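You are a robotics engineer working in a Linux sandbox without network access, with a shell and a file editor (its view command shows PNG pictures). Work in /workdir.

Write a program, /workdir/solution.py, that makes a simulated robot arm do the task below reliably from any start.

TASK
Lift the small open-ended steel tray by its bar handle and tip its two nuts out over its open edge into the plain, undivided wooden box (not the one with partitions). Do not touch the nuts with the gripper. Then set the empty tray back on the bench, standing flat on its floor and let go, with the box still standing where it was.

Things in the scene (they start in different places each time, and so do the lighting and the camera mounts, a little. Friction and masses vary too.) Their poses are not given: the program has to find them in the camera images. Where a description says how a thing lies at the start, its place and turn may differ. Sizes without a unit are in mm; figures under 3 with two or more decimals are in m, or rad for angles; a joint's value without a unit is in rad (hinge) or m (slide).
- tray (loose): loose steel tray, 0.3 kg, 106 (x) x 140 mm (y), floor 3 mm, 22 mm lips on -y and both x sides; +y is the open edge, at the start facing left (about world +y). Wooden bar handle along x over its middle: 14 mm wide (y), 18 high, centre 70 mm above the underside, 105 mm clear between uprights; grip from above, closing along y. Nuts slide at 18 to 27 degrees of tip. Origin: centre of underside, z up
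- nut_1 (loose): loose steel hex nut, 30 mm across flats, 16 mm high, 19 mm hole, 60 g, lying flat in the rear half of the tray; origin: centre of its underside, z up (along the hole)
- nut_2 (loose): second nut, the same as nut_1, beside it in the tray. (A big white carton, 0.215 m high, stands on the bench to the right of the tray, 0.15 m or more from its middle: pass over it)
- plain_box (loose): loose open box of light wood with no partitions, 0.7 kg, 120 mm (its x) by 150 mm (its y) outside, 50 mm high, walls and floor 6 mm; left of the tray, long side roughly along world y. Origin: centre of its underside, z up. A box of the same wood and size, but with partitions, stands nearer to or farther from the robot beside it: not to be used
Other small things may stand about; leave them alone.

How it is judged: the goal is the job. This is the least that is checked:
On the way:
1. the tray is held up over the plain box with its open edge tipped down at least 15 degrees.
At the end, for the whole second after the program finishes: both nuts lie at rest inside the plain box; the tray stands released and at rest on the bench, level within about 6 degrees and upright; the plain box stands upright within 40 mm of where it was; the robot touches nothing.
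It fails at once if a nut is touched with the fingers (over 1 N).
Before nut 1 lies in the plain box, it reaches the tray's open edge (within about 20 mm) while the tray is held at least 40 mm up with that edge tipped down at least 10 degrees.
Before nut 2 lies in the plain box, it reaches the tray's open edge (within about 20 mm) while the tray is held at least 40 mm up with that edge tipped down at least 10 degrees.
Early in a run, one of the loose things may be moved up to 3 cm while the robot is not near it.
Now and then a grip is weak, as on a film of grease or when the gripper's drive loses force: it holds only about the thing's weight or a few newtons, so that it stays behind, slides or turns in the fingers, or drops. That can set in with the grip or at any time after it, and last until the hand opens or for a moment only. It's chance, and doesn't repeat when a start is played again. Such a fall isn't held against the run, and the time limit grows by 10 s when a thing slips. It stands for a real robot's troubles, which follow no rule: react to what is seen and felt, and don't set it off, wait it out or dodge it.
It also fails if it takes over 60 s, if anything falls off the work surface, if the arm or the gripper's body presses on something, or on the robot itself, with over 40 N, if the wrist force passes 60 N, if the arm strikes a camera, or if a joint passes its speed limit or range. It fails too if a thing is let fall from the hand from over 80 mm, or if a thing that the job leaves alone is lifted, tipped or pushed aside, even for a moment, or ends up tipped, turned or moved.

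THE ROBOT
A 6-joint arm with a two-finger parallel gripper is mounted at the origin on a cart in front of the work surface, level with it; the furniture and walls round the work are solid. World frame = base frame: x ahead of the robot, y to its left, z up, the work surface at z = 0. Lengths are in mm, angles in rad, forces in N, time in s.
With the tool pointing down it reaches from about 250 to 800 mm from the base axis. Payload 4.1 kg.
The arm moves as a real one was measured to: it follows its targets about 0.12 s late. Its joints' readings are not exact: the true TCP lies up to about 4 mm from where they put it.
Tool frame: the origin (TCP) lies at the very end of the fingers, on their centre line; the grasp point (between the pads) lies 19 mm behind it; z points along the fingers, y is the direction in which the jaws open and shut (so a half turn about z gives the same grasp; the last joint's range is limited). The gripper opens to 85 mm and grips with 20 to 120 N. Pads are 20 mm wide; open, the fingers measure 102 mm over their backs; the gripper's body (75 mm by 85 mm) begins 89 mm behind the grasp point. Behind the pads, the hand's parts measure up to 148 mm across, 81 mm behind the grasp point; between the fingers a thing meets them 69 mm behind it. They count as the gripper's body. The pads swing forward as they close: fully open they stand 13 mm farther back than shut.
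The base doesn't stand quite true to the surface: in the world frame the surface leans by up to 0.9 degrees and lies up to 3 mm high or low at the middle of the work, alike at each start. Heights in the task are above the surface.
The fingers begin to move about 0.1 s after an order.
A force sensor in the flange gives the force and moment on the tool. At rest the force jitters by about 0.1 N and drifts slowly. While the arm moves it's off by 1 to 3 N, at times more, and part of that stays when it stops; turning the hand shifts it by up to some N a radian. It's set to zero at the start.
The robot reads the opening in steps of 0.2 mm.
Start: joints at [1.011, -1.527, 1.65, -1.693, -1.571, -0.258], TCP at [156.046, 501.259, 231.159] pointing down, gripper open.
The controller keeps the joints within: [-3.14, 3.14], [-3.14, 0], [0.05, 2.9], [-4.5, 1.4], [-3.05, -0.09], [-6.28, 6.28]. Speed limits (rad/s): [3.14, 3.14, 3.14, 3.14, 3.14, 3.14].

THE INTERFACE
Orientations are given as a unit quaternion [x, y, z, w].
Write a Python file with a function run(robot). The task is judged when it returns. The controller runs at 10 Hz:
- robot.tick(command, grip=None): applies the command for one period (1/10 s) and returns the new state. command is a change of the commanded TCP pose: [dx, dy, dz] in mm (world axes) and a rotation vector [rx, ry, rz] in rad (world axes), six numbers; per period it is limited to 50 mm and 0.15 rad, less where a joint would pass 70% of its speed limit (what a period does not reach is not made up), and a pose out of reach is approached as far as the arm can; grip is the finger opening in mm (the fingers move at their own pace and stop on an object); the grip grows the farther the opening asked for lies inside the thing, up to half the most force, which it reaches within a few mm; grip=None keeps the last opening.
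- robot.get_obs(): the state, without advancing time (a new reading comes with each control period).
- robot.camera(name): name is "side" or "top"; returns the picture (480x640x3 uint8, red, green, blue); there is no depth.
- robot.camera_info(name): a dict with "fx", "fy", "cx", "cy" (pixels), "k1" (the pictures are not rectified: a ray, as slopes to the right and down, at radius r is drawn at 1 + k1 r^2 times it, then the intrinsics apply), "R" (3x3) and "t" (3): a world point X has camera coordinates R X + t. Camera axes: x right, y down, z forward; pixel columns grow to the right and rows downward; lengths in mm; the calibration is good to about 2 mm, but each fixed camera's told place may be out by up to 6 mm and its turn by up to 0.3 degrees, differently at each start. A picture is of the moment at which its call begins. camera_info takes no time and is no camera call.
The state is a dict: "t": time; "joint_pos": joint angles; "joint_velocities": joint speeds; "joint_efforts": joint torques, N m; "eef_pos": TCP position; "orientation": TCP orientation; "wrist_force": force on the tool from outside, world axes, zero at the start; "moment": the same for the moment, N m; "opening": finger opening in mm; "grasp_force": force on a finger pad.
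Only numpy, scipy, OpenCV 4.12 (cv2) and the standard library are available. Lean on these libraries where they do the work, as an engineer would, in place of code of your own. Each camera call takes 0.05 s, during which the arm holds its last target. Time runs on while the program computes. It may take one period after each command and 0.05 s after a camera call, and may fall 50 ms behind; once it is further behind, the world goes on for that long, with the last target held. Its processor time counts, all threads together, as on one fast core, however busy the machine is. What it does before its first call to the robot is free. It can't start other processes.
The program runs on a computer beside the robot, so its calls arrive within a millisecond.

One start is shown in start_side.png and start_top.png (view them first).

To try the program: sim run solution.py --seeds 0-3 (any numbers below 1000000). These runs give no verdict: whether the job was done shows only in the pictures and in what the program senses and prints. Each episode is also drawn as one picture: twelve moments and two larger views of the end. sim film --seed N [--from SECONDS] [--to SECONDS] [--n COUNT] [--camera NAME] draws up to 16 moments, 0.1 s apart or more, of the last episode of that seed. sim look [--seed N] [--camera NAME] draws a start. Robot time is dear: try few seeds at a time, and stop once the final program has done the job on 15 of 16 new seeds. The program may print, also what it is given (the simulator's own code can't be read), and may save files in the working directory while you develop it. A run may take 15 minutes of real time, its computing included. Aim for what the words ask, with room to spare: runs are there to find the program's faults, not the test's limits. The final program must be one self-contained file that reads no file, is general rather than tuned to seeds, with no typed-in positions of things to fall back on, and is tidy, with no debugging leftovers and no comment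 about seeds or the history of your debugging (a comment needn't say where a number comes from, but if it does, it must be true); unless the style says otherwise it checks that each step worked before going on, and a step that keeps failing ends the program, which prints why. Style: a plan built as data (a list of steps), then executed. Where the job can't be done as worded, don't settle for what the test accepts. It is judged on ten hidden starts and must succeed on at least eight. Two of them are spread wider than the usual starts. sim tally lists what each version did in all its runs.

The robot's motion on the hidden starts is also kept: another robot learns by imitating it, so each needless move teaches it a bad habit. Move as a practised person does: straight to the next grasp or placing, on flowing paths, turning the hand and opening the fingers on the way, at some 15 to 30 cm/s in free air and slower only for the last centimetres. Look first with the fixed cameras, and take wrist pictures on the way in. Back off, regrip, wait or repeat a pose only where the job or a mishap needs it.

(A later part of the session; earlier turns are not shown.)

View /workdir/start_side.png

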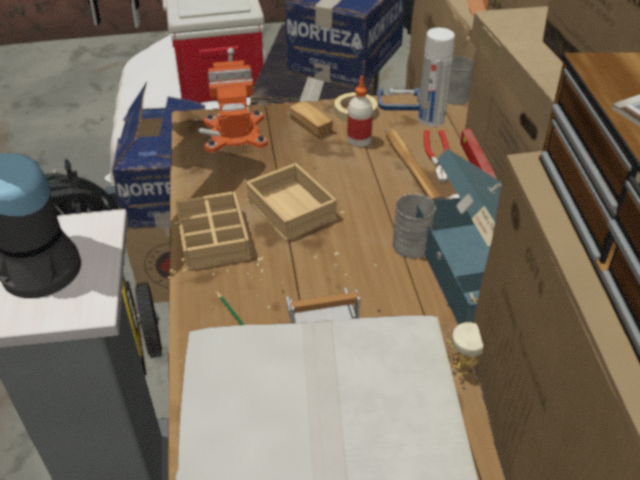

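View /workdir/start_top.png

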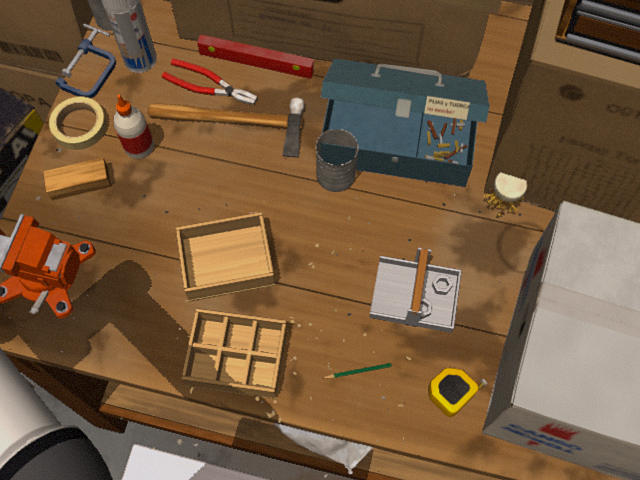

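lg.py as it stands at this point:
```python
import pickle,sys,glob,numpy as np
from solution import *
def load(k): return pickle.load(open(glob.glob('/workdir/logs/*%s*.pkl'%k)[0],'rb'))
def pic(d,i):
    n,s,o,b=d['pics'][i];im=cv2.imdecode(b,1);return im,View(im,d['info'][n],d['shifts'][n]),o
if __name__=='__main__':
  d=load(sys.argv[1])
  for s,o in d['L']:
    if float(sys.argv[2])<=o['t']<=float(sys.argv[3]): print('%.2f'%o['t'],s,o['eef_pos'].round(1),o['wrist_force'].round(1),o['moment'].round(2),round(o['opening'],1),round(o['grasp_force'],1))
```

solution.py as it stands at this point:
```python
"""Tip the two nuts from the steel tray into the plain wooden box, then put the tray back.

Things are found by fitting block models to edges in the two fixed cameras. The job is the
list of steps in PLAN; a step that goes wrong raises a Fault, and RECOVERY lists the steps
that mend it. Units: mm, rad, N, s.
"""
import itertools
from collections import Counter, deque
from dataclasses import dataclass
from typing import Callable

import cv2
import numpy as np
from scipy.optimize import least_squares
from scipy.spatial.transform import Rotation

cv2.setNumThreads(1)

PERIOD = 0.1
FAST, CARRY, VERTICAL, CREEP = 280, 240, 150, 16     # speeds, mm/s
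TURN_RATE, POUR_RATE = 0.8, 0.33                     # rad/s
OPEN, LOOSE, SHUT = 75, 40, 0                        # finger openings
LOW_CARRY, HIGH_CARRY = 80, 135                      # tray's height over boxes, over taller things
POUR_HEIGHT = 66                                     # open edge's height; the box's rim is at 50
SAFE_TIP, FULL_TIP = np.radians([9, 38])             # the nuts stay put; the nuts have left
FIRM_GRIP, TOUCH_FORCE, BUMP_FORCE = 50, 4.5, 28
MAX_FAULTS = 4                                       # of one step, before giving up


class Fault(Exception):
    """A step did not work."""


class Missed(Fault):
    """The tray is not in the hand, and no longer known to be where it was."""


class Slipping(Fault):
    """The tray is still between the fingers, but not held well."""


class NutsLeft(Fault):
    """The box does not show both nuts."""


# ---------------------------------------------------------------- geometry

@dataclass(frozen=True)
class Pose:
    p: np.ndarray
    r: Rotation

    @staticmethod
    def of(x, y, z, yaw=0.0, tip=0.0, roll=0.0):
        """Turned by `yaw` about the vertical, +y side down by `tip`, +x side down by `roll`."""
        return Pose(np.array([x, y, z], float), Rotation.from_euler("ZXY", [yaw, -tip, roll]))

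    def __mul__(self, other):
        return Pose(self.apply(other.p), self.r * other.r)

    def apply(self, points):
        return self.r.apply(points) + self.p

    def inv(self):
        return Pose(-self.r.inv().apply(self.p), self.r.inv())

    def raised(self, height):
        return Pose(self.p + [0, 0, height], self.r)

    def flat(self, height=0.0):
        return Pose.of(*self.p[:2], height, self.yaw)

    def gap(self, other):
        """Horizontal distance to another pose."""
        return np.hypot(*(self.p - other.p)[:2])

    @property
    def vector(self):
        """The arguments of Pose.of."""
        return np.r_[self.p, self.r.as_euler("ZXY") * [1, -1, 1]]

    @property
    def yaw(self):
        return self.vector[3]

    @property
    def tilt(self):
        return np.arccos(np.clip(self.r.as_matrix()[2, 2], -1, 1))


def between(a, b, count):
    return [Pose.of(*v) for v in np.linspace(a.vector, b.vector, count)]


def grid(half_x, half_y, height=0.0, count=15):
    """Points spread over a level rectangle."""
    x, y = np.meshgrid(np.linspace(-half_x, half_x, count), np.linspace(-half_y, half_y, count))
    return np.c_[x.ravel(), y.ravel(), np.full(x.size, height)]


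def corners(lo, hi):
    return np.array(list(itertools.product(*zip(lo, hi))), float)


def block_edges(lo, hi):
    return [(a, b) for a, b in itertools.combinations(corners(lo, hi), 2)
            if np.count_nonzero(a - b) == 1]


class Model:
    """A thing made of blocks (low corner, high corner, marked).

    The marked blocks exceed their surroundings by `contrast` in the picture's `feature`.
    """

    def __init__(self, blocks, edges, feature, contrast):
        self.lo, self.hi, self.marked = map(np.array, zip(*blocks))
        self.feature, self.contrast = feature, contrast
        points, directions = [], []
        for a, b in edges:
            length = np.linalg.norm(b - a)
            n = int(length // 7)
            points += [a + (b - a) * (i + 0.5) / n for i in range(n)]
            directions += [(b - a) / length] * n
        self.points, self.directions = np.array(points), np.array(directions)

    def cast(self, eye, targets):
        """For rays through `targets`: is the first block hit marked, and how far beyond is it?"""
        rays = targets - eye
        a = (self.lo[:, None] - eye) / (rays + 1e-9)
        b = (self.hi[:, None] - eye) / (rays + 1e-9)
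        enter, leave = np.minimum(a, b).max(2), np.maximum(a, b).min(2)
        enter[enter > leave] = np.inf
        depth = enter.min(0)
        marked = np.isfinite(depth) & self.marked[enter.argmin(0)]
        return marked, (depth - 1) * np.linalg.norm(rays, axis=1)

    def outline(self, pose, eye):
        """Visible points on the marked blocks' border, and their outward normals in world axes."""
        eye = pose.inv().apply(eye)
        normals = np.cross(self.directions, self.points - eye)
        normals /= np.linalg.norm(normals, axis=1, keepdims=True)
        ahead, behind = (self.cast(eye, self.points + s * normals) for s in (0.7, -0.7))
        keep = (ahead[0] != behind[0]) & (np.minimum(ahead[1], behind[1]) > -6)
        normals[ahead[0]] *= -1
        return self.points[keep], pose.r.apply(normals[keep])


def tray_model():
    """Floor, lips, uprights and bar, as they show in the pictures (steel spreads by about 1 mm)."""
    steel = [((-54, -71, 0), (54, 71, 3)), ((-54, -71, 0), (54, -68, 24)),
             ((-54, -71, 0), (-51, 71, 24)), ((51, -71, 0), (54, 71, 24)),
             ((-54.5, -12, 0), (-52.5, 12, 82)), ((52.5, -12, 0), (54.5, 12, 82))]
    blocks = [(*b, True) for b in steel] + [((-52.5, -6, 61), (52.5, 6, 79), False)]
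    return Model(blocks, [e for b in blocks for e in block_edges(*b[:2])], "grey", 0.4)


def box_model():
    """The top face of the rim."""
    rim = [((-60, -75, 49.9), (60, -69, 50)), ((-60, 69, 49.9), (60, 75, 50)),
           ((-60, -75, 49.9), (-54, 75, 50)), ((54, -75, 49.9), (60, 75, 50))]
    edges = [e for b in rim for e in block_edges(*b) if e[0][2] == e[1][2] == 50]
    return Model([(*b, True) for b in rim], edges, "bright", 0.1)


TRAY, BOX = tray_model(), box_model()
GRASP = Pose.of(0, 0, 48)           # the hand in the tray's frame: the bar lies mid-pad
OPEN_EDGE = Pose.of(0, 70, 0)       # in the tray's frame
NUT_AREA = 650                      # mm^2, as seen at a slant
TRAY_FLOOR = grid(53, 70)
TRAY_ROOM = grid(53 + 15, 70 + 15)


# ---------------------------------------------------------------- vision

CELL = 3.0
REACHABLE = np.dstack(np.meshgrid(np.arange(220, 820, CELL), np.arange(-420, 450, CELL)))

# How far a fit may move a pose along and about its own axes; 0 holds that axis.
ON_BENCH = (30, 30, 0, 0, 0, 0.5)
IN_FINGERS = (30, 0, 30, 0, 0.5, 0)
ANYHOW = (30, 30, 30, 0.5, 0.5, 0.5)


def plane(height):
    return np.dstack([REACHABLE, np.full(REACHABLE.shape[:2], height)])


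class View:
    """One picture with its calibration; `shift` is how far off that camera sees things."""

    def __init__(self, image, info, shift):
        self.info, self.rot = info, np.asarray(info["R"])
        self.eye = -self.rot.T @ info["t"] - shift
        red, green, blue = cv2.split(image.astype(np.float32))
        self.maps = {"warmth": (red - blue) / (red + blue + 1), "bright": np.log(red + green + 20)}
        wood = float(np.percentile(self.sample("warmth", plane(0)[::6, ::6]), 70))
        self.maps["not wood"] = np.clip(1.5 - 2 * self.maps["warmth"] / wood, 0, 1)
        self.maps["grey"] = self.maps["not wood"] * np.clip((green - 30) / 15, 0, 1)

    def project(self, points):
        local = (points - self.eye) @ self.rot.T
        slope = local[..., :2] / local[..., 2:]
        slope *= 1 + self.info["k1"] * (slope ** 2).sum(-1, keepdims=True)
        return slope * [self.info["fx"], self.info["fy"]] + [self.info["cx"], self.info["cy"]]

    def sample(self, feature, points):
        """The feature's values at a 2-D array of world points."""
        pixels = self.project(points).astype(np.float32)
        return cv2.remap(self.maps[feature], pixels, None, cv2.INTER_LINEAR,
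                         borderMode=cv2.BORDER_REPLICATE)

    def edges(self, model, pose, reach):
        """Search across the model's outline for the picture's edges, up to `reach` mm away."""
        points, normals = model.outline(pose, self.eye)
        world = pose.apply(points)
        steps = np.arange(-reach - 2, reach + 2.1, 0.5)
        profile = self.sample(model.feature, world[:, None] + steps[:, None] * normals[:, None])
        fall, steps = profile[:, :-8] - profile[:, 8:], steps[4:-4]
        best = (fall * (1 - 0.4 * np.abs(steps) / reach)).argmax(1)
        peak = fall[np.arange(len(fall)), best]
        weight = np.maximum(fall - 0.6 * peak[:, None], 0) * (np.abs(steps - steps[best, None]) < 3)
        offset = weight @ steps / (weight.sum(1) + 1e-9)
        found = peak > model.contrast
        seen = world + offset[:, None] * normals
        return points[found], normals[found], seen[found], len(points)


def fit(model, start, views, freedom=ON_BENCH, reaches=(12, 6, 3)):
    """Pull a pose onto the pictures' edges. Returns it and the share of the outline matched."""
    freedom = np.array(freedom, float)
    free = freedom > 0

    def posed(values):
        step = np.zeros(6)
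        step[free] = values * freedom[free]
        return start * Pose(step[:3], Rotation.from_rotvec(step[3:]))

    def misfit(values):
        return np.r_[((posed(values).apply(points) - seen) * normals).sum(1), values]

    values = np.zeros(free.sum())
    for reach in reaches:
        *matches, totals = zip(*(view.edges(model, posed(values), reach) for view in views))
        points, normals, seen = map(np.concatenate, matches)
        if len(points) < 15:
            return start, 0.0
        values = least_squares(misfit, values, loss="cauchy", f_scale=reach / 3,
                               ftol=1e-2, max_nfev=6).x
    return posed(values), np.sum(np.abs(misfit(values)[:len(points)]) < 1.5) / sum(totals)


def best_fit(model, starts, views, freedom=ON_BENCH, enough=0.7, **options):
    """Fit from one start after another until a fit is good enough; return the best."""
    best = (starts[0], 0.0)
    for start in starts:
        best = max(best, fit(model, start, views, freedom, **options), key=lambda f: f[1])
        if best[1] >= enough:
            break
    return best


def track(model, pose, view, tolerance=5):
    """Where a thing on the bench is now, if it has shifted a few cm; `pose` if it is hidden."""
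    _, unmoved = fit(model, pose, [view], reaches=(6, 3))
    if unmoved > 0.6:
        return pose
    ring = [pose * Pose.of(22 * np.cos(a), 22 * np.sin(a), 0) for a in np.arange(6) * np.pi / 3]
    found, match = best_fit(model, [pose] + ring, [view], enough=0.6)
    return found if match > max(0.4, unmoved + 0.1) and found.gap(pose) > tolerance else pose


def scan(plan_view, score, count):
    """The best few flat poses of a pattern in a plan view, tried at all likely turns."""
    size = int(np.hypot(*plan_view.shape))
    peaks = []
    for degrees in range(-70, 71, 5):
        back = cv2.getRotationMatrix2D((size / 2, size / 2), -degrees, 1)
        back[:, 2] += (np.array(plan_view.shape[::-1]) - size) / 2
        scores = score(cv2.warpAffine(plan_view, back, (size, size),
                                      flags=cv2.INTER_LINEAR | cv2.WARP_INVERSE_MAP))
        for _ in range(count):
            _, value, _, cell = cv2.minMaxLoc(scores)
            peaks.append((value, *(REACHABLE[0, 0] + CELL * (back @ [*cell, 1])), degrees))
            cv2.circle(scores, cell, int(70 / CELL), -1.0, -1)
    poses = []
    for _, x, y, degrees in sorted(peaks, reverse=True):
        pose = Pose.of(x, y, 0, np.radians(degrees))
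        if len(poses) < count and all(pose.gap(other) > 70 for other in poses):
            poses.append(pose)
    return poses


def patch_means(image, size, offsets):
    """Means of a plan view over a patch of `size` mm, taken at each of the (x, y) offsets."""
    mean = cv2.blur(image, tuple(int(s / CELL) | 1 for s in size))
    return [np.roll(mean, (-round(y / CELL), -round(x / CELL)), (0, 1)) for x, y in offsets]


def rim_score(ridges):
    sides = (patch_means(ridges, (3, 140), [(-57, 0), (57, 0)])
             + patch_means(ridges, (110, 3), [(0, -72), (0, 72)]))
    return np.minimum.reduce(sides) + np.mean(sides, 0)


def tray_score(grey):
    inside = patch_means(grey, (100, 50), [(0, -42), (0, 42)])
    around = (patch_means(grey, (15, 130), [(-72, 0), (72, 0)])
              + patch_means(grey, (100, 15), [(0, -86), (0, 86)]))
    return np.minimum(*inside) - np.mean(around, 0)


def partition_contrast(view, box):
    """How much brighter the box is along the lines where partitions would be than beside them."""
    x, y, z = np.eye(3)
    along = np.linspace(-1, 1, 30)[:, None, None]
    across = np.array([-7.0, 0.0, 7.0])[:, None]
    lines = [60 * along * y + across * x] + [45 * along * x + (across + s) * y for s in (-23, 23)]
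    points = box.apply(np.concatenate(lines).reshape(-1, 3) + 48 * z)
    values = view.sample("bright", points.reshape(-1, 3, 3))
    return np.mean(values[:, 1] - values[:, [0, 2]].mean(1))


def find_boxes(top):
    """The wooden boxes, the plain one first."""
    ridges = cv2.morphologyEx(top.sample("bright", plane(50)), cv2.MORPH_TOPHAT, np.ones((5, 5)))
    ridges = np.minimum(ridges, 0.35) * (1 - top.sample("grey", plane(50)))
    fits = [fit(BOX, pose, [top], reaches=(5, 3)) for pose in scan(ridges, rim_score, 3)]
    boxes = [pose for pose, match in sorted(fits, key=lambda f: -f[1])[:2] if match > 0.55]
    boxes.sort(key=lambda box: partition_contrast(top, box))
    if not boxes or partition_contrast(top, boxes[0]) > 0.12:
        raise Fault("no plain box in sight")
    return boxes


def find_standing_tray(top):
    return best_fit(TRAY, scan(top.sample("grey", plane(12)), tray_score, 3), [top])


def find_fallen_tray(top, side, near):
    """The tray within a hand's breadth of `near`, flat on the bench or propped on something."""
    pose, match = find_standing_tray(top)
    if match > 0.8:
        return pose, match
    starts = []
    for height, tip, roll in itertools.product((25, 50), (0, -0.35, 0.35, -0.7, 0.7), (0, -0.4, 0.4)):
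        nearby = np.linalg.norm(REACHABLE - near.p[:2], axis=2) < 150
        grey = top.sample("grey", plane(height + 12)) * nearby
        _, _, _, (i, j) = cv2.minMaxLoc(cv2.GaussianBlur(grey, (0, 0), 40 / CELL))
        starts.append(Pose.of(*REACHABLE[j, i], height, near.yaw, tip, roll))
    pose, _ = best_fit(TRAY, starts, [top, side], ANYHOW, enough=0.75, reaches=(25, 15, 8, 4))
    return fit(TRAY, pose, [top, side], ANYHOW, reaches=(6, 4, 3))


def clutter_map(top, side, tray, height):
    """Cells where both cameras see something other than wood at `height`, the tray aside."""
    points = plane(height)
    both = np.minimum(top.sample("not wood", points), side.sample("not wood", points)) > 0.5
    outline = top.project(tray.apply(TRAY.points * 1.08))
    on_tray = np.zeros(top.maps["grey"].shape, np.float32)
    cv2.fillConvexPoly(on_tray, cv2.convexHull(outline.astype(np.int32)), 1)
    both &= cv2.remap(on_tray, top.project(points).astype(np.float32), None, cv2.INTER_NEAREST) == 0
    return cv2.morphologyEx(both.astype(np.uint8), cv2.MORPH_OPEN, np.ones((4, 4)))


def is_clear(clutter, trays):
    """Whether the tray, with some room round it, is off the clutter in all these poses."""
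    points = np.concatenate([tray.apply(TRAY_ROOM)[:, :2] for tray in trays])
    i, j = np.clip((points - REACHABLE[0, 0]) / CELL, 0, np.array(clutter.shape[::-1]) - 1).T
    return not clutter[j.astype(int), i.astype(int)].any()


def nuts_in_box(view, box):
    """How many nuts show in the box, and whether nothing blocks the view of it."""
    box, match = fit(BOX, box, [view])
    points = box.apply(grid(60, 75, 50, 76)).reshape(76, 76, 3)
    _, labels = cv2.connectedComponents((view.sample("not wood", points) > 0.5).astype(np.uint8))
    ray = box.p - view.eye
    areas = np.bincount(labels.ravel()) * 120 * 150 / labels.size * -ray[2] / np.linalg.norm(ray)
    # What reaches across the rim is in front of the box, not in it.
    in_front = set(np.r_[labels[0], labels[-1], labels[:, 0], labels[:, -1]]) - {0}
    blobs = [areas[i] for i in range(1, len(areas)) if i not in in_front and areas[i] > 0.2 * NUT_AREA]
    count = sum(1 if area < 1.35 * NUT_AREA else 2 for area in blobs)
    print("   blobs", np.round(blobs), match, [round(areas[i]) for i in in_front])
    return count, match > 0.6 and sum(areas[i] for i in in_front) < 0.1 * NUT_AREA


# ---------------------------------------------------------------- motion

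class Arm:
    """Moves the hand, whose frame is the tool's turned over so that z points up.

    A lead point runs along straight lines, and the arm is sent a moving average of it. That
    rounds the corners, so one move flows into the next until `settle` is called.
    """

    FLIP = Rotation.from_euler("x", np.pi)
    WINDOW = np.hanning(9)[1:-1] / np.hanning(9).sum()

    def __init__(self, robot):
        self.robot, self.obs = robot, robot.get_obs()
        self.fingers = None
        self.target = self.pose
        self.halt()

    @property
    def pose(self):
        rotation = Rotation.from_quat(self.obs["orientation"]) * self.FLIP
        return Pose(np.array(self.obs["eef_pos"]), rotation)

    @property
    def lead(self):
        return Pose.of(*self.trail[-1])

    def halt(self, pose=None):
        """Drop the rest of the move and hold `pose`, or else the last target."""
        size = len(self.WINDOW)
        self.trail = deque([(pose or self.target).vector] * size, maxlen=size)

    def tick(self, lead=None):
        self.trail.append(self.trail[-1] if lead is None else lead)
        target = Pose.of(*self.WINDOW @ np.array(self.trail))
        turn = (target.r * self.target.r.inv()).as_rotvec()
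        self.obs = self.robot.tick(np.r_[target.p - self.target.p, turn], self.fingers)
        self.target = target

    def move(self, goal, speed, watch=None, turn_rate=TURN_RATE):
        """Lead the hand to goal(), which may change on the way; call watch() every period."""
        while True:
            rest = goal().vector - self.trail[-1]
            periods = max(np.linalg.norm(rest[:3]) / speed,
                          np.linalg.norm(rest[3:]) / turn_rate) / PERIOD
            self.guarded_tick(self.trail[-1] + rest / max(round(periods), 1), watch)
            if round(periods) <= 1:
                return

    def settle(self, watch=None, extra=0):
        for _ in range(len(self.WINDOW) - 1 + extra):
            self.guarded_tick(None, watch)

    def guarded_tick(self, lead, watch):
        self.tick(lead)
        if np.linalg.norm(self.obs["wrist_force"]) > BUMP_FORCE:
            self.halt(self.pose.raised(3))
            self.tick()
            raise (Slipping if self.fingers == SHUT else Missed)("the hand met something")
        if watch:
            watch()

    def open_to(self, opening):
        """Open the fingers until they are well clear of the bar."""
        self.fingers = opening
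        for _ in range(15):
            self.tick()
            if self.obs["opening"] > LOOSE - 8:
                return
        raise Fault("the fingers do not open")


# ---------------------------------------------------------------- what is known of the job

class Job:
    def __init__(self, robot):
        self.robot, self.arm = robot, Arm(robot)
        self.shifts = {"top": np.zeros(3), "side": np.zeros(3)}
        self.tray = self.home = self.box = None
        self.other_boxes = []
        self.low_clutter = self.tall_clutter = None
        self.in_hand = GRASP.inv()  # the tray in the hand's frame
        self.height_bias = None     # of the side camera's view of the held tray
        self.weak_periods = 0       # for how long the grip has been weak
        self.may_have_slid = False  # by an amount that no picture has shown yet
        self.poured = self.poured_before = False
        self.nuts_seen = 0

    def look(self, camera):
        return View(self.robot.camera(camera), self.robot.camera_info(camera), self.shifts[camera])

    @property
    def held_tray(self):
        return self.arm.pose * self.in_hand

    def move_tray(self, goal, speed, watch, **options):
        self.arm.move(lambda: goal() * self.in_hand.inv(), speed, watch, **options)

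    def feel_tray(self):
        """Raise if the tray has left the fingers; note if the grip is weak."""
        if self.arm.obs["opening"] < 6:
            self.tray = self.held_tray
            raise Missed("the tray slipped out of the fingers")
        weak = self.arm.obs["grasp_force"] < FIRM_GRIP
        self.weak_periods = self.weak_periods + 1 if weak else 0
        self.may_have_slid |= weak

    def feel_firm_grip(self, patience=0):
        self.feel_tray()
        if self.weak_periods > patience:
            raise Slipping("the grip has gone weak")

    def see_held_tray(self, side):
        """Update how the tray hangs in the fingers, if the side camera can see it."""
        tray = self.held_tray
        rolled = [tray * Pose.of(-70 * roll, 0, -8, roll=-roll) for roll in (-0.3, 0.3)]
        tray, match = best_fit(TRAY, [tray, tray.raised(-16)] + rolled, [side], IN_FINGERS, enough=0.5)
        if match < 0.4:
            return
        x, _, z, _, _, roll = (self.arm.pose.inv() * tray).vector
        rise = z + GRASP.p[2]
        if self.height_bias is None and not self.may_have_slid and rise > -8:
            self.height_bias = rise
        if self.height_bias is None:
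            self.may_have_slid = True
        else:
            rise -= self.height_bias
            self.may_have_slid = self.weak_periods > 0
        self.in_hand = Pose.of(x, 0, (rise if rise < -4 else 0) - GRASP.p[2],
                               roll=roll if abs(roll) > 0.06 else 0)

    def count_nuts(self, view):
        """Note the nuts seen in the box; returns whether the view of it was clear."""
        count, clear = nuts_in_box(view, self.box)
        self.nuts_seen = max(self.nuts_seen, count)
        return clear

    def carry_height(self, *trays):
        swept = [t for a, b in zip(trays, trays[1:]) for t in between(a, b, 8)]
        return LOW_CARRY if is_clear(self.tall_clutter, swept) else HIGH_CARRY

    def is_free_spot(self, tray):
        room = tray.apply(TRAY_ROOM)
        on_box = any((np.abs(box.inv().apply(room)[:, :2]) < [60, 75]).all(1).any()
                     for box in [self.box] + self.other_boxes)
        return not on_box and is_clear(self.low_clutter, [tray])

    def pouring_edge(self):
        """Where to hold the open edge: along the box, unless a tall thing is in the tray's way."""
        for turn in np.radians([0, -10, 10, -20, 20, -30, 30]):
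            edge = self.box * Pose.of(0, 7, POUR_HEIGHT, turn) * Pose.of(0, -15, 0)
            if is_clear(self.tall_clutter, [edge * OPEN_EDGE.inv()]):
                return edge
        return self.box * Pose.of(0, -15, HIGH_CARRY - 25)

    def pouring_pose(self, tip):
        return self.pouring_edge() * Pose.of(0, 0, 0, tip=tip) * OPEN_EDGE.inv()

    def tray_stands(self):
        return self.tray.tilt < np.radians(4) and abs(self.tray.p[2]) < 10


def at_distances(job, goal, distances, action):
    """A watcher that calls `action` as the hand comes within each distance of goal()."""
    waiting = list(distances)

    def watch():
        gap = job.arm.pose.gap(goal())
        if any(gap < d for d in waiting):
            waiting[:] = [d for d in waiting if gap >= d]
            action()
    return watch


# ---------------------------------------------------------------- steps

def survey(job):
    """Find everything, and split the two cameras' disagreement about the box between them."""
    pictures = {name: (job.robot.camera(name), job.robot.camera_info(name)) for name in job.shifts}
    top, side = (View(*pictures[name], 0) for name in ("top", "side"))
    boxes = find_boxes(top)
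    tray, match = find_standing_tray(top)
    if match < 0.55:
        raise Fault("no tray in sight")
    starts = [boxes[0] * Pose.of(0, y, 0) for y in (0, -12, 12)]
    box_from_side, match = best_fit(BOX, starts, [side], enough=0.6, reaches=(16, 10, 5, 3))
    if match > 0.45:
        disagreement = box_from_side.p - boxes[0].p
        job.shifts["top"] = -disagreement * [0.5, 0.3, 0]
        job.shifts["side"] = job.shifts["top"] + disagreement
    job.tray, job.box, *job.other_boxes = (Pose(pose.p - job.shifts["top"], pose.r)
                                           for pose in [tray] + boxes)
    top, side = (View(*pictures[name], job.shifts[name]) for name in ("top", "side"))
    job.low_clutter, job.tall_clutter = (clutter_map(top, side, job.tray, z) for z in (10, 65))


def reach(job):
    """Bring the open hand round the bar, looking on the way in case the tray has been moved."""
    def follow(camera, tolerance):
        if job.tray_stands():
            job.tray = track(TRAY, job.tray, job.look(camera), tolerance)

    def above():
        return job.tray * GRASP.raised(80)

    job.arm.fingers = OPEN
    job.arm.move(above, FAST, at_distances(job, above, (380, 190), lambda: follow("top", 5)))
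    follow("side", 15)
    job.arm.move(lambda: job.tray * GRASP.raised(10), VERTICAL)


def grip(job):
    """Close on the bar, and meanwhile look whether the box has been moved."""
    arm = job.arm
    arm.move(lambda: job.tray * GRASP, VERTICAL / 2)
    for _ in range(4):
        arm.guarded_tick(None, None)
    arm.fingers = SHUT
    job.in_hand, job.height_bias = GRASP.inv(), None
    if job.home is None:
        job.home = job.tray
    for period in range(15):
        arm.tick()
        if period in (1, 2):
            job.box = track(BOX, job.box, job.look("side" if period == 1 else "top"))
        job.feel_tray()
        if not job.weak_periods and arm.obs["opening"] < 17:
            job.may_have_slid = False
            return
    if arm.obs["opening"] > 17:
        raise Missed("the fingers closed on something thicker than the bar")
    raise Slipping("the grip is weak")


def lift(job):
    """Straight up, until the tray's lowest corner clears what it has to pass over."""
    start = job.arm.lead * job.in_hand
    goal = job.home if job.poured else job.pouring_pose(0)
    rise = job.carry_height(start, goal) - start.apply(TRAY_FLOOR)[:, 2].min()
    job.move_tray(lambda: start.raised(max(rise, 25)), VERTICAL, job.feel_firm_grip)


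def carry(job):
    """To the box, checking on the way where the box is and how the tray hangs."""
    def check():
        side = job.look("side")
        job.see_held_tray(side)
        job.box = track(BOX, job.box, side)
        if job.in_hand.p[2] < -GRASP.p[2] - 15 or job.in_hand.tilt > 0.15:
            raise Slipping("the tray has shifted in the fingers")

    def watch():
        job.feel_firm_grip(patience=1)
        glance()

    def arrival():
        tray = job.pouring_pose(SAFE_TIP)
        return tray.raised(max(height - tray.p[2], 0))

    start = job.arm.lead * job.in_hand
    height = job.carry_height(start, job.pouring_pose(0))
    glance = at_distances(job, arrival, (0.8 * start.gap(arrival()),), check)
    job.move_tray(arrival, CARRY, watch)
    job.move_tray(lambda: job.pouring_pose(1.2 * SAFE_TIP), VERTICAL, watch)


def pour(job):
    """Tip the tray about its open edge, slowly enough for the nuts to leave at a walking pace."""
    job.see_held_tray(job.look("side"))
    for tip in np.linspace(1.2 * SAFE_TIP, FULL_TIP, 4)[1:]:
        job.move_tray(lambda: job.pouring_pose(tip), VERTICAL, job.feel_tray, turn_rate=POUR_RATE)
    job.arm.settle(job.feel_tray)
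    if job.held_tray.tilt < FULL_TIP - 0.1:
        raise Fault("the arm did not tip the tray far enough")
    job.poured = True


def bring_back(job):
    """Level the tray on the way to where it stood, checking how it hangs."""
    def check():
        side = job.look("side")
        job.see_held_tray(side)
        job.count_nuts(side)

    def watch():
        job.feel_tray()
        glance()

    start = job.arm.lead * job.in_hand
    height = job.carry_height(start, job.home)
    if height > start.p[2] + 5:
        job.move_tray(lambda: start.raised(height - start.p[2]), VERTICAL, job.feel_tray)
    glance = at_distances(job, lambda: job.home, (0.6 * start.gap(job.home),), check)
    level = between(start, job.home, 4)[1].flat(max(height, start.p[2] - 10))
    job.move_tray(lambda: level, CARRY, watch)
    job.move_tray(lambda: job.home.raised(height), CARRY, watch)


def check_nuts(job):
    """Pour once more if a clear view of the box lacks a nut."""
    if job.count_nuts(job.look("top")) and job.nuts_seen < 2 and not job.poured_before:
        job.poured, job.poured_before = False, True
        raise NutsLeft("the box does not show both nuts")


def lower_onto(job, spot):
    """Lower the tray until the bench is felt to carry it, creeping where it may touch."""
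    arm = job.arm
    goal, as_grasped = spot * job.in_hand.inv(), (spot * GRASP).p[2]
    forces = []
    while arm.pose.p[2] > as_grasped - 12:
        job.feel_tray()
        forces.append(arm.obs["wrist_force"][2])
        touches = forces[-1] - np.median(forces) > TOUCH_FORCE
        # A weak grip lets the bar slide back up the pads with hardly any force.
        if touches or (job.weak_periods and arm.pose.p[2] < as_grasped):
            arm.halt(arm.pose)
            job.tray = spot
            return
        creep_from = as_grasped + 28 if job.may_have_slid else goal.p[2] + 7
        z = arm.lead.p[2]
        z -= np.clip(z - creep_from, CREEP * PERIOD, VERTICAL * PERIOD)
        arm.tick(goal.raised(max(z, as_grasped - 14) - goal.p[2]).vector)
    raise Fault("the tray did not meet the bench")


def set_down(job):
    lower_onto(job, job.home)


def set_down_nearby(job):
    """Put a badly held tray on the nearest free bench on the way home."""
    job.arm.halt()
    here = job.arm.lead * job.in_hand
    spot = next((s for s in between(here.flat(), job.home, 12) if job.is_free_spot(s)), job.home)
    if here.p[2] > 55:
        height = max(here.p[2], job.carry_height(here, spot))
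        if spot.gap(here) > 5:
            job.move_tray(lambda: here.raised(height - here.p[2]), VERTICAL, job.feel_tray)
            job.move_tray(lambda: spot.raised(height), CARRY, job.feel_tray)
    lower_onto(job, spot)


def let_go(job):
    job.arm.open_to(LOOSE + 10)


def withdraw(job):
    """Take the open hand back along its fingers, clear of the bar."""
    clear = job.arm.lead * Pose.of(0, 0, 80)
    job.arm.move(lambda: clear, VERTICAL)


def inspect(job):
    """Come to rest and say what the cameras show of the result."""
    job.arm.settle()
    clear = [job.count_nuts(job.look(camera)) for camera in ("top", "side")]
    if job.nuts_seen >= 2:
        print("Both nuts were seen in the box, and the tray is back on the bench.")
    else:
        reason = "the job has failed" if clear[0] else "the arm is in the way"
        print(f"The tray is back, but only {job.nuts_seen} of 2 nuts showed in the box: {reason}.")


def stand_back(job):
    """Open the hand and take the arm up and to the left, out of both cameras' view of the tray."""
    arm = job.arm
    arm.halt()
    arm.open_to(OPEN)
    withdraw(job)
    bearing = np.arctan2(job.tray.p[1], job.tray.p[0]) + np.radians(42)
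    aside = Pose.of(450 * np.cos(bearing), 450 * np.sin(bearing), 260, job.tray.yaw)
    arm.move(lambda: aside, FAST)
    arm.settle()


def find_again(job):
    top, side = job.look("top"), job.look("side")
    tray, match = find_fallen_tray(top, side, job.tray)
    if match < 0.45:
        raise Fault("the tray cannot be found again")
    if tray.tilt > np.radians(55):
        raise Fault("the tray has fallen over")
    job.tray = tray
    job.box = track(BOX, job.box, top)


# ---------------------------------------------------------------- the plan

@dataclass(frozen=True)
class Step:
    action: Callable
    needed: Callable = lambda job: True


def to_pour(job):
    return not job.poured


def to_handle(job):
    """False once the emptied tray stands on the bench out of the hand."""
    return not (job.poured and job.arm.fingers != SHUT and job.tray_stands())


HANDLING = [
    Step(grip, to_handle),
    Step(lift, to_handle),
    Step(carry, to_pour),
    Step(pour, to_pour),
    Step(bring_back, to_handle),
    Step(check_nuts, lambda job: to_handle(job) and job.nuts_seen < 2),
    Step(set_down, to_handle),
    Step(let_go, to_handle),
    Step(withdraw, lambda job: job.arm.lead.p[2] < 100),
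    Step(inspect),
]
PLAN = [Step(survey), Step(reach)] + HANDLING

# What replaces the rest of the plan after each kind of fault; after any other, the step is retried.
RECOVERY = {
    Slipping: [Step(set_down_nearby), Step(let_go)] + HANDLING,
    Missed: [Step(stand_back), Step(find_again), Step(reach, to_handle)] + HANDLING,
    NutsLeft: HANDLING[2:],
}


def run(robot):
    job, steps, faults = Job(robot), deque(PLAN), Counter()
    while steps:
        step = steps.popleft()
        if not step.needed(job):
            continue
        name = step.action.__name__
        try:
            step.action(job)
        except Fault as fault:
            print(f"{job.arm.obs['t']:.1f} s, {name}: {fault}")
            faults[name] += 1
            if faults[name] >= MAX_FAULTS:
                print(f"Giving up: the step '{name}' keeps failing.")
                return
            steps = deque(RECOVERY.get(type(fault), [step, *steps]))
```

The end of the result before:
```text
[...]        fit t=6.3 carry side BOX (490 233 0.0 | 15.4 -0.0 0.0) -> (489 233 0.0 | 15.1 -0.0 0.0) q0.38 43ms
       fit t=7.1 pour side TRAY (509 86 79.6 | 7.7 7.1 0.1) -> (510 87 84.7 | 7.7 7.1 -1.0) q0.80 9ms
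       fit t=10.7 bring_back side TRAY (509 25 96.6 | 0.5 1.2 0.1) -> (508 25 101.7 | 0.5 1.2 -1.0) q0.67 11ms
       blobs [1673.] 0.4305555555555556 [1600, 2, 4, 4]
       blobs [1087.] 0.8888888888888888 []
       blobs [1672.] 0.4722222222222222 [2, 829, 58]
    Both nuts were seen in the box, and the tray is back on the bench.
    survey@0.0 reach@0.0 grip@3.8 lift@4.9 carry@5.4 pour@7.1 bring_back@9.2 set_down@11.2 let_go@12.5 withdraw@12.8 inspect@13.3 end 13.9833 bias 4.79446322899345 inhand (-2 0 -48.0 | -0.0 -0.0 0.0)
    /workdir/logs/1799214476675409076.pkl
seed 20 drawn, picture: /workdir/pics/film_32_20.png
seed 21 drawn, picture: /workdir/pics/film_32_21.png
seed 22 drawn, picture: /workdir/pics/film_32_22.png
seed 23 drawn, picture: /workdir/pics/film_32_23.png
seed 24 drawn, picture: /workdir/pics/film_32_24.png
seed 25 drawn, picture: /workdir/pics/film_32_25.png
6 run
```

```bash
cd /workdir; cat > tt.py <<'E'
from lg import *
import time
for f in sorted(glob.glob('logs/*.pkl'))[1:]:
    d=pickle.load(open(f,'rb'));res=[]
    for i,p in enumerate(d['pics']):
        if p[1]=='reach': m,true=TRAY,Pose.of(*d['home'])
        elif p[1] in('grip','carry'): m,true=BOX,Pose.of(*d['box'])
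        else: continue
        im,v,o=pic(d,i);ok=bad=0;t=time.process_time()
        for k,a in enumerate(np.arange(8)*np.pi/4+.1):
            pr=true*Pose.of(30*np.cos(a),30*np.sin(a),0,.1*(k%3-1));r=track(m,pr,v,15 if (m is TRAY and p[0]=='side') else 5)
            ok+=r.gap(true)<10;bad+=(r is not pr and r.gap(true)>=10)
        res.append('%s/%s %d,%d (%dms)'%(p[1],p[0],ok,bad,(time.process_time()-t)*125))
    print(*res,sep=' | ')
E
OMP_NUM_THREADS=1 python3 tt.py
python3 - <<'E'
import cv2,numpy as np
a=[cv2.imread('/workdir/pics/film_32_%d.png'%s)[675:,:600] for s in range(20,26)]
cv2.imwrite('/workdir/o.png',np.vstack([np.hstack(a[:3]),np.hstack(a[3:])]))
E
```

View /workdir/o.png

```text
reach/top 8,0 (35ms) | reach/top 8,0 (34ms) | reach/side 0,0 (25ms) | grip/top 8,0 (47ms) | carry/side 8,0 (54ms)
reach/top 7,0 (42ms) | reach/top 7,0 (46ms) | reach/side 8,0 (50ms) | grip/top 8,0 (33ms) | carry/side 8,0 (26ms)
reach/top 8,0 (41ms) | reach/top 8,0 (38ms) | reach/side 0,0 (37ms) | grip/top 8,0 (36ms) | carry/side 7,0 (59ms)
reach/top 8,0 (38ms) | reach/top 8,0 (37ms) | reach/side 8,0 (30ms) | grip/side 0,0 (53ms) | grip/top 8,0 (40ms) | carry/side 8,0 (57ms)
reach/top 8,0 (39ms) | reach/top 8,0 (43ms) | reach/side 0,0 (38ms) | grip/side 0,0 (54ms) | grip/top 8,0 (56ms) | carry/side 7,0 (57ms)
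reach/top 8,0 (41ms) | reach/top 8,0 (36ms) | reach/side 8,0 (38ms) | grip/side 0,0 (47ms) | grip/top 8,0 (47ms) | carry/side 8,0 (47ms)
reach/top 8,0 (39ms) | reach/top 8,0 (34ms) | reach/side 0,0 (42ms) | grip/side 1,0 (56ms) | grip/top 6,2 (33ms) | carry/side 8,0 (38ms)
reach/top 8,0 (35ms) | reach/top 8,0 (38ms) | reach/side 8,0 (35ms) | grip/side 2,0 (50ms) | grip/top 8,0 (30ms) | carry/side 8,0 (53ms)
reach/top 8,0 (33ms) | reach/top 8,0 (40ms) | reach/side 1,0 (45ms) | grip/side 0,0 (50ms) | grip/top 8,0 (28ms) | carry/side 2,0 (51ms)
```

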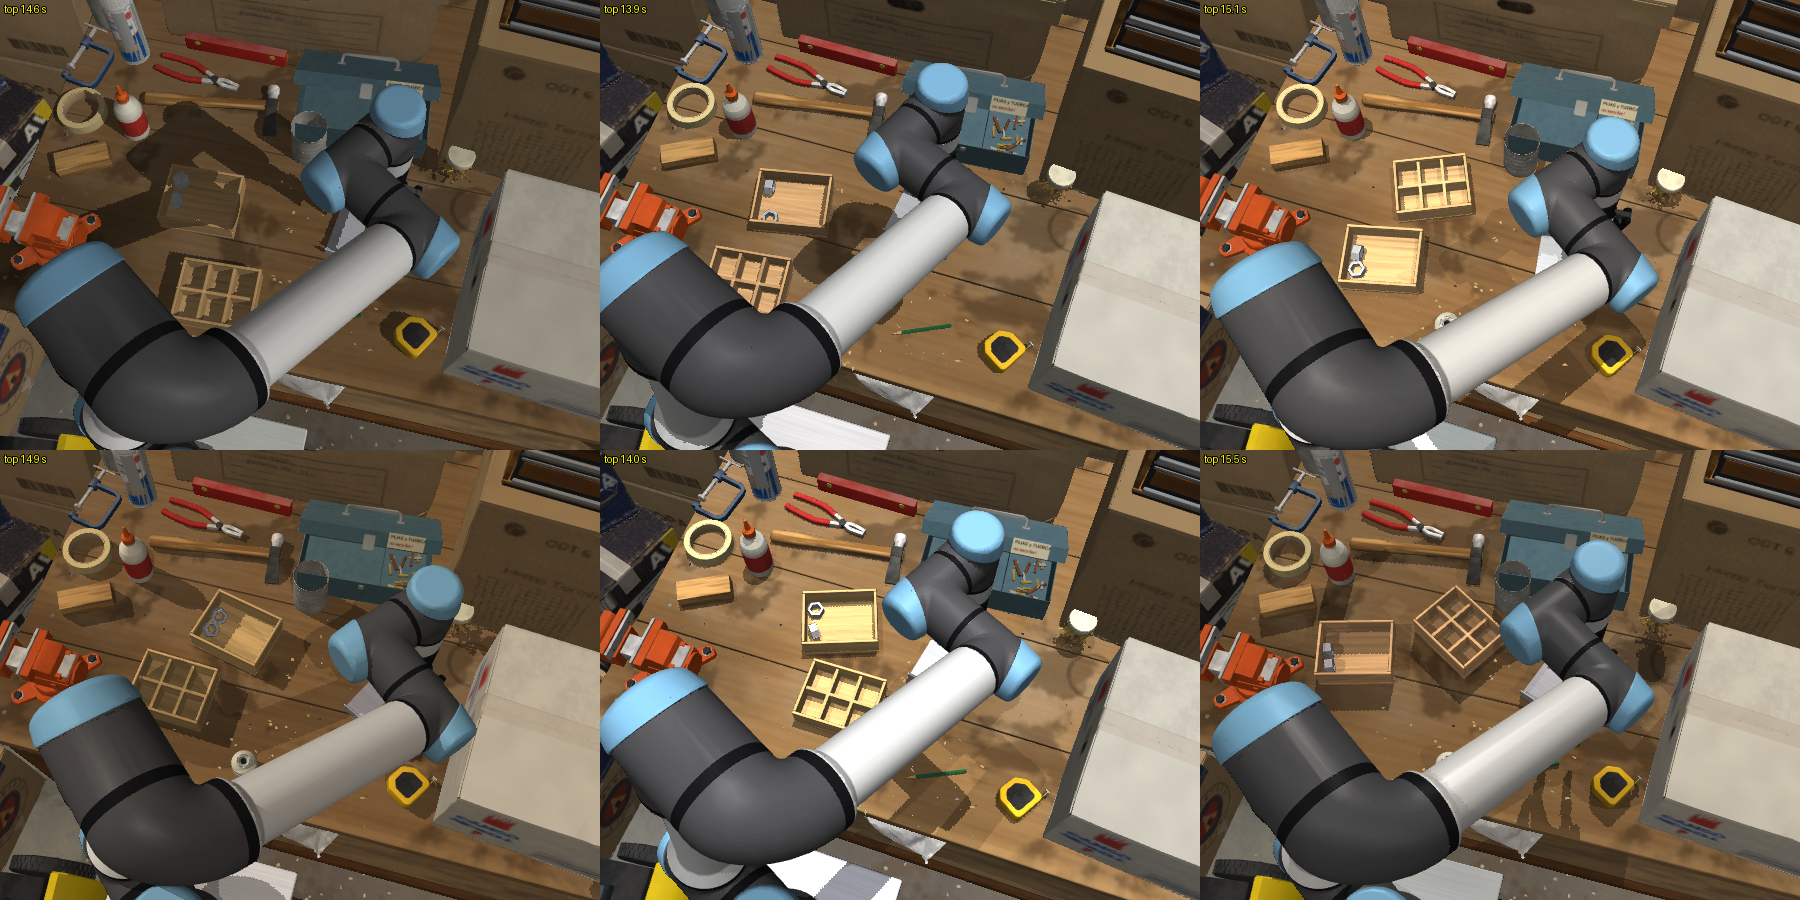

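```bash
cd /workdir; cat > ed.py <<'E'
s=open('/workdir/solution.py').read()
def rep(a,b):
    global s
    assert s.count(a)==1,a
    s=s.replace(a,b)
def block(a,b,new):
    global s
    i=s.index(a);j=s.index(b,i);s=s[:i]+new+s[j:]
def save(): open('/workdir/solution.py','w').write(s)
E
python3 - <<'E'
from ed import *
rep("unmoved > 0.6","unmoved > 0.7")
rep("[pose] + ring, [view], enough=0.6)","[pose] + ring, [view], enough=0.75)")
rep("if match > 0.55]","if match > 0.45]")
rep('''        if period in (1, 2):
            job.box = track(BOX, job.box, job.look("side" if period == 1 else "top"))
''','''        if period == 2:
            job.box = track(BOX, job.box, job.look("top"))
''')
rep('''"""How many nuts show in the box, and whether nothing blocks the view of it."""''','''"""How many nuts surely show in the box, and whether it is plain to see that one is missing."""''')
rep("1.35 * NUT_AREA","1.6 * NUT_AREA")
rep('''    return count, match > 0.6 and sum(areas[i] for i in in_front) < 0.1 * NUT_AREA
''','''    in_full_view = match > 0.6 and sum(areas[i] for i in in_front) < 0.1 * NUT_AREA
    return count, in_full_view and count < 2 and sum(blobs) < 1.25 * NUT_AREA
''')
rep('''returns whether the view of it was clear."""
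        count, clear = nuts_in_box(view, self.box)
        self.nuts_seen = max(self.nuts_seen, count)
        return clear''','''returns whether one is plainly missing."""
        count, missing = nuts_in_box(view, self.box)
        self.nuts_seen = max(self.nuts_seen, count)
        return missing''')
rep("clear = [job.count_nuts","missing = [job.count_nuts")
rep('if clear[0] else "the arm is in the way"','if missing[0] else "the view is not clear"')
save()
E
OMP_NUM_THREADS=1 python3 tt.py | cut -c1-200
python3 mkdev.py "[('carry',9,18,3)]"; echo 0 >cnt; sim run dev.py --seeds 22 | grep -v survey.side
python3 mkdev.py "[('pour',4,18,3)]"; sim run dev.py --seeds 23 | grep -v survey.side
python3 mkdev.py "[('pour',16,18,3)]"; sim run dev.py --seeds 24 | grep -v survey.side
```

```text
reach/top 8,0 (46ms) | reach/top 8,0 (40ms) | reach/side 0,0 (29ms) | grip/top 8,0 (64ms) | carry/side 8,0 (53ms)
reach/top 7,0 (40ms) | reach/top 7,0 (41ms) | reach/side 8,0 (46ms) | grip/top 8,0 (34ms) | carry/side 8,0 (47ms)
reach/top 8,0 (35ms) | reach/top 8,0 (39ms) | reach/side 0,0 (40ms) | grip/top 8,0 (30ms) | carry/side 7,0 (50ms)
reach/top 8,0 (40ms) | reach/top 8,0 (72ms) | reach/side 8,0 (33ms) | grip/side 0,0 (55ms) | grip/top 8,0 (41ms) | carry/side 8,0 (61ms)
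reach/top 8,0 (43ms) | reach/top 8,0 (41ms) | reach/side 0,0 (43ms) | grip/side 0,0 (59ms) | grip/top 8,0 (65ms) | carry/side 7,0 (58ms)
reach/top 8,0 (41ms) | reach/top 8,0 (39ms) | reach/side 8,0 (42ms) | grip/side 0,0 (57ms) | grip/top 8,0 (60ms) | carry/side 8,0 (54ms)
reach/top 8,0 (44ms) | reach/top 8,0 (51ms) | reach/side 0,0 (48ms) | grip/side 1,0 (62ms) | grip/top 8,0 (42ms) | carry/side 8,0 (60ms)
reach/top 8,0 (38ms) | reach/top 8,0 (68ms) | reach/side 8,0 (61ms) | grip/side 2,0 (52ms) | grip/top 8,0 (33ms) | carry/side 8,0 (57ms)
reach/top 8,0 (37ms) | reach/top 8,0 (59ms) | reach/side 1,0 (49ms) | grip/side 0,0 (55ms) | grip/top 8,0 (31ms) | carry/side 2,0 (53ms)
seed 22: ran (22.18 s, 0.53 s of it while the program computed)
  peaks (forces smoothed over 0.04 s; joint_speed as a share of its limit): {'wrist_N': 8.41, 'joint_speed': 0.31}
  printed:
    inj ('carry', 9, 18, 3)
       fit t=3.3 reach side TRAY (510 -206 0.0 | 6.8 -0.0 0.0) -> (511 -200 0.0 | 7.1 -0.0 0.0) q0.44 81ms
       fit t=4.7 grip top BOX (399 153 0.0 | 13.6 -0.0 0.0) -> (399 153 0.0 | 13.5 -0.0 0.0) q0.60 55ms
       fit t=6.1 carry side TRAY (489 -142 79.4 | 8.4 2.0 0.0) -> (490 -142 82.8 | 8.4 2.0 -1.3) q0.74 11ms
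       fit t=6.2 carry side BOX (399 153 0.0 | 13.6 -0.0 0.0) -> (399 153 0.0 | 13.4 -0.0 0.0) q0.58 48ms
    INJECT (481 -115 79.7 | 9.0 2.9 0.0)
    6.6 s, carry: the grip has gone weak
    6.8 s, set_down_nearby: the tray slipped out of the fingers
       fit t=9.5 find_again side TRAY (467 -64 0.0 | 15.0 -0.0 0.0) -> (468 -63 0.0 | 14.0 -0.0 0.0) q0.96 13ms
       fit t=13.8 carry side TRAY (453 -23 78.3 | 13.9 2.6 0.1) -> (454 -23 81.2 | 13.9 2.6 -1.1) q0.80 14ms
       fit t=13.8 carry side BOX (399 153 0.0 | 13.6 -0.0 0.0) -> (399 152 0.0 | 13.2 -0.0 0.0) q0.47 53ms
       fit t=14.1 pour side TRAY (440 16 79.5 | 13.8 5.1 0.1) -> (440 17 81.9 | 13.8 5.1 -1.6) q0.77 12ms
       fit t=17.5 bring_back side TRAY (454 -31 96.4 | 10.8 1.4 0.1) -> (453 -31 99.0 | 10.8 1.4 -1.2) q0.73 13ms
       blobs [] 0.4652777777777778 [3371]
       blobs [564. 625.] 0.8055555555555556 []
       blobs [564. 622.] 0.8333333333333334 []
       blobs [817. 899.] 0.5416666666666666 [115]
    Both nuts were seen in the box, and the tray is back on the bench.
    survey@0.0 reach@0.0 grip@3.8 lift@4.9 carry@5.4 set_down_nearby@6.6 stand_back@6.8 find_again@9.4 reach@9.4 grip@11.6 lift@12.6 carry@13.1 pour@14.0 bring_back@16.2 check_nuts@17.9 set_down@17.9 let_go@19.2 withdraw@19.5 inspect@20.0 end 20.6583 bias 2.9135984674865227 inhand (1 0 -48.0 | -0.0 -0.0 0.0)
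    /workdir/logs/1799214603510579486.pkl
seed 22 drawn, picture: /workdir/pics/film_33_22.png
1 run
seed 23: ran (23.83 s, 0.83 s of it while the program computed)
  peaks (forces smoothed over 0.04 s; joint_speed as a share of its limit): {'wrist_N': 24.13, 'joint_speed': 0.32}
  printed:
    inj ('pour', 4, 18, 3)
       fit t=3.4 reach side TRAY (491 -253 0.0 | -28.2 -0.0 0.0) -> (493 -250 0.0 | -27.8 -0.0 0.0) q0.21 57ms
       fit t=6.2 carry side TRAY (508 -185 79.2 | -24.1 2.4 0.1) -> (508 -185 78.5 | -24.1 2.4 -0.5) q0.73 12ms
       fit t=6.3 carry side BOX (574 80 0.0 | -12.8 -0.0 0.0) -> (574 81 0.0 | -12.5 -0.0 0.0) q0.67 58ms
       fit t=6.9 pour side TRAY (538 -68 79.4 | -17.1 6.5 0.1) -> (538 -68 78.1 | -17.1 6.5 -0.8) q0.65 13ms
    INJECT (553 -11 79.7 | -13.8 9.5 0.1)
    7.7 s, pour: the tray slipped out of the fingers
       fit t=10.7 find_again side TRAY (574 380 0.0 | 15.0 -0.0 0.0) -> (266 284 0.0 | 24.4 -0.0 0.0) q0.38 31ms
       fit t=10.9 find_again side TRAY (574 12 25.0 | -12.8 -0.0 0.0) -> (555 4 49.5 | -12.3 -42.5 -0.4) q0.86 27ms
       fit t=10.9 find_again side BOX (574 80 0.0 | -12.8 -0.0 0.0) -> (573 80 0.0 | -12.9 -0.0 0.0) q0.66 48ms
       fit t=13.9 grip top BOX (574 80 0.0 | -12.8 -0.0 0.0) -> (573 80 0.0 | -12.9 -0.0 0.0) q0.65 46ms
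       fit t=15.9 pour side TRAY (556 5 88.8 | -12.7 -5.5 -0.0) -> (555 6 83.9 | -12.7 -5.5 -0.2) q0.58 12ms
       fit t=19.3 bring_back side TRAY (531 -96 95.9 | -19.3 1.4 0.1) -> (531 -96 90.9 | -19.3 1.4 -0.2) q0.66 14ms
       blobs [850.] 0.5625 [3874, 24]
       blobs [1391.] 0.8680555555555556 [208]
       blobs [1397.] 0.8958333333333334 []
       blobs [] 0.4305555555555556 [9085]
    Both nuts were seen in the box, and the tray is back on the bench.
    survey@0.0 reach@0.0 grip@3.9 lift@5.0 carry@5.5 pour@6.8 stand_back@7.7 find_again@10.5 reach@10.5 grip@13.0 lift@14.1 carry@14.6 pour@15.8 bring_back@18.0 check_nuts@19.6 set_down@19.6 let_go@20.8 withdraw@21.1 inspect@21.6 end 22.2917 bias -4.863190313420063 inhand (-0 0 -48.0 | -0.0 -0.0 0.0)
    /workdir/logs/1799214646575720360.pkl
seed 23 drawn, picture: /workdir/pics/film_34_23.png
1 run
seed 24: ran (24.63 s, 0.88 s of it while the program computed)
  peaks (forces smoothed over 0.04 s; joint_speed as a share of its limit): {'wrist_N': 11.12, 'joint_speed': 0.28}
  printed:
    inj ('pour', 16, 18, 3)
       fit t=3.0 reach top TRAY (555 -128 0.0 | -11.7 -0.0 0.0) -> (554 -128 0.0 | -11.6 -0.0 0.0) q0.68 75ms
       fit t=3.3 reach side TRAY (555 -128 0.0 | -11.7 -0.0 0.0) -> (555 -122 0.0 | -11.6 -0.0 0.0) q0.61 67ms
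       fit t=6.0 carry side TRAY (562 -80 78.2 | -8.2 2.6 0.0) -> (562 -80 85.0 | -8.2 2.6 -2.3) q0.69 11ms
       fit t=6.0 carry side BOX (582 119 0.0 | 20.9 -0.0 0.0) -> (582 119 0.0 | 21.5 -0.0 0.0) q0.44 49ms
       fit t=6.3 pour side TRAY (569 -33 79.4 | -4.7 5.1 0.1) -> (569 -33 85.0 | -4.7 5.1 -1.9) q0.68 11ms
    INJECT (580 50 100.9 | 0.9 30.6 0.1)
    8.3 s, pour: the tray slipped out of the fingers
       fit t=11.2 find_again side TRAY (598 -18 0.0 | -0.0 -0.0 0.0) -> (604 -5 0.0 | 0.1 -0.0 0.0) q0.40 38ms
       fit t=11.4 find_again side TRAY (595 -6 25.0 | 0.9 -0.0 0.0) -> (590 -12 32.2 | 11.8 -24.2 -1.6) q0.83 31ms
       fit t=16.5 carry side TRAY (586 14 147.6 | 6.4 -8.0 -0.6) -> (583 13 154.0 | 6.4 -8.0 2.0) q0.55 11ms
       fit t=16.6 carry side BOX (582 119 0.0 | 20.9 -0.0 0.0) -> (584 120 0.0 | 23.5 -0.0 0.0) q0.27 52ms
       fit t=17.0 pour side TRAY (579 37 128.2 | 1.8 6.4 -0.0) -> (578 37 132.2 | 1.8 6.4 3.3) q0.56 11ms
       fit t=20.4 bring_back side TRAY (568 -33 94.3 | -5.2 1.4 0.1) -> (569 -33 97.7 | -5.2 1.4 1.7) q0.73 15ms
       blobs [] 0.3888888888888889 [6281]
       blobs [776. 518.] 0.6041666666666666 [330, 3263]
       blobs [771. 520.] 0.8958333333333334 []
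       blobs [832.] 0.4930555555555556 [3831]
    Both nuts were seen in the box, and the tray is back on the bench.
    survey@0.0 reach@0.0 grip@3.8 lift@4.8 carry@5.3 pour@6.2 stand_back@8.3 find_again@11.0 reach@11.0 grip@13.7 lift@14.7 carry@15.6 pour@16.9 bring_back@19.1 check_nuts@20.4 set_down@20.4 let_go@21.6 withdraw@21.9 inspect@22.4 end 23.1 bias 6.437492853977091 inhand (-3 0 -48.0 | -0.0 -0.0 0.0)
    /workdir/logs/1799214692978620834.pkl
seed 24 drawn, picture: /workdir/pics/film_35_24.png
1 run
```

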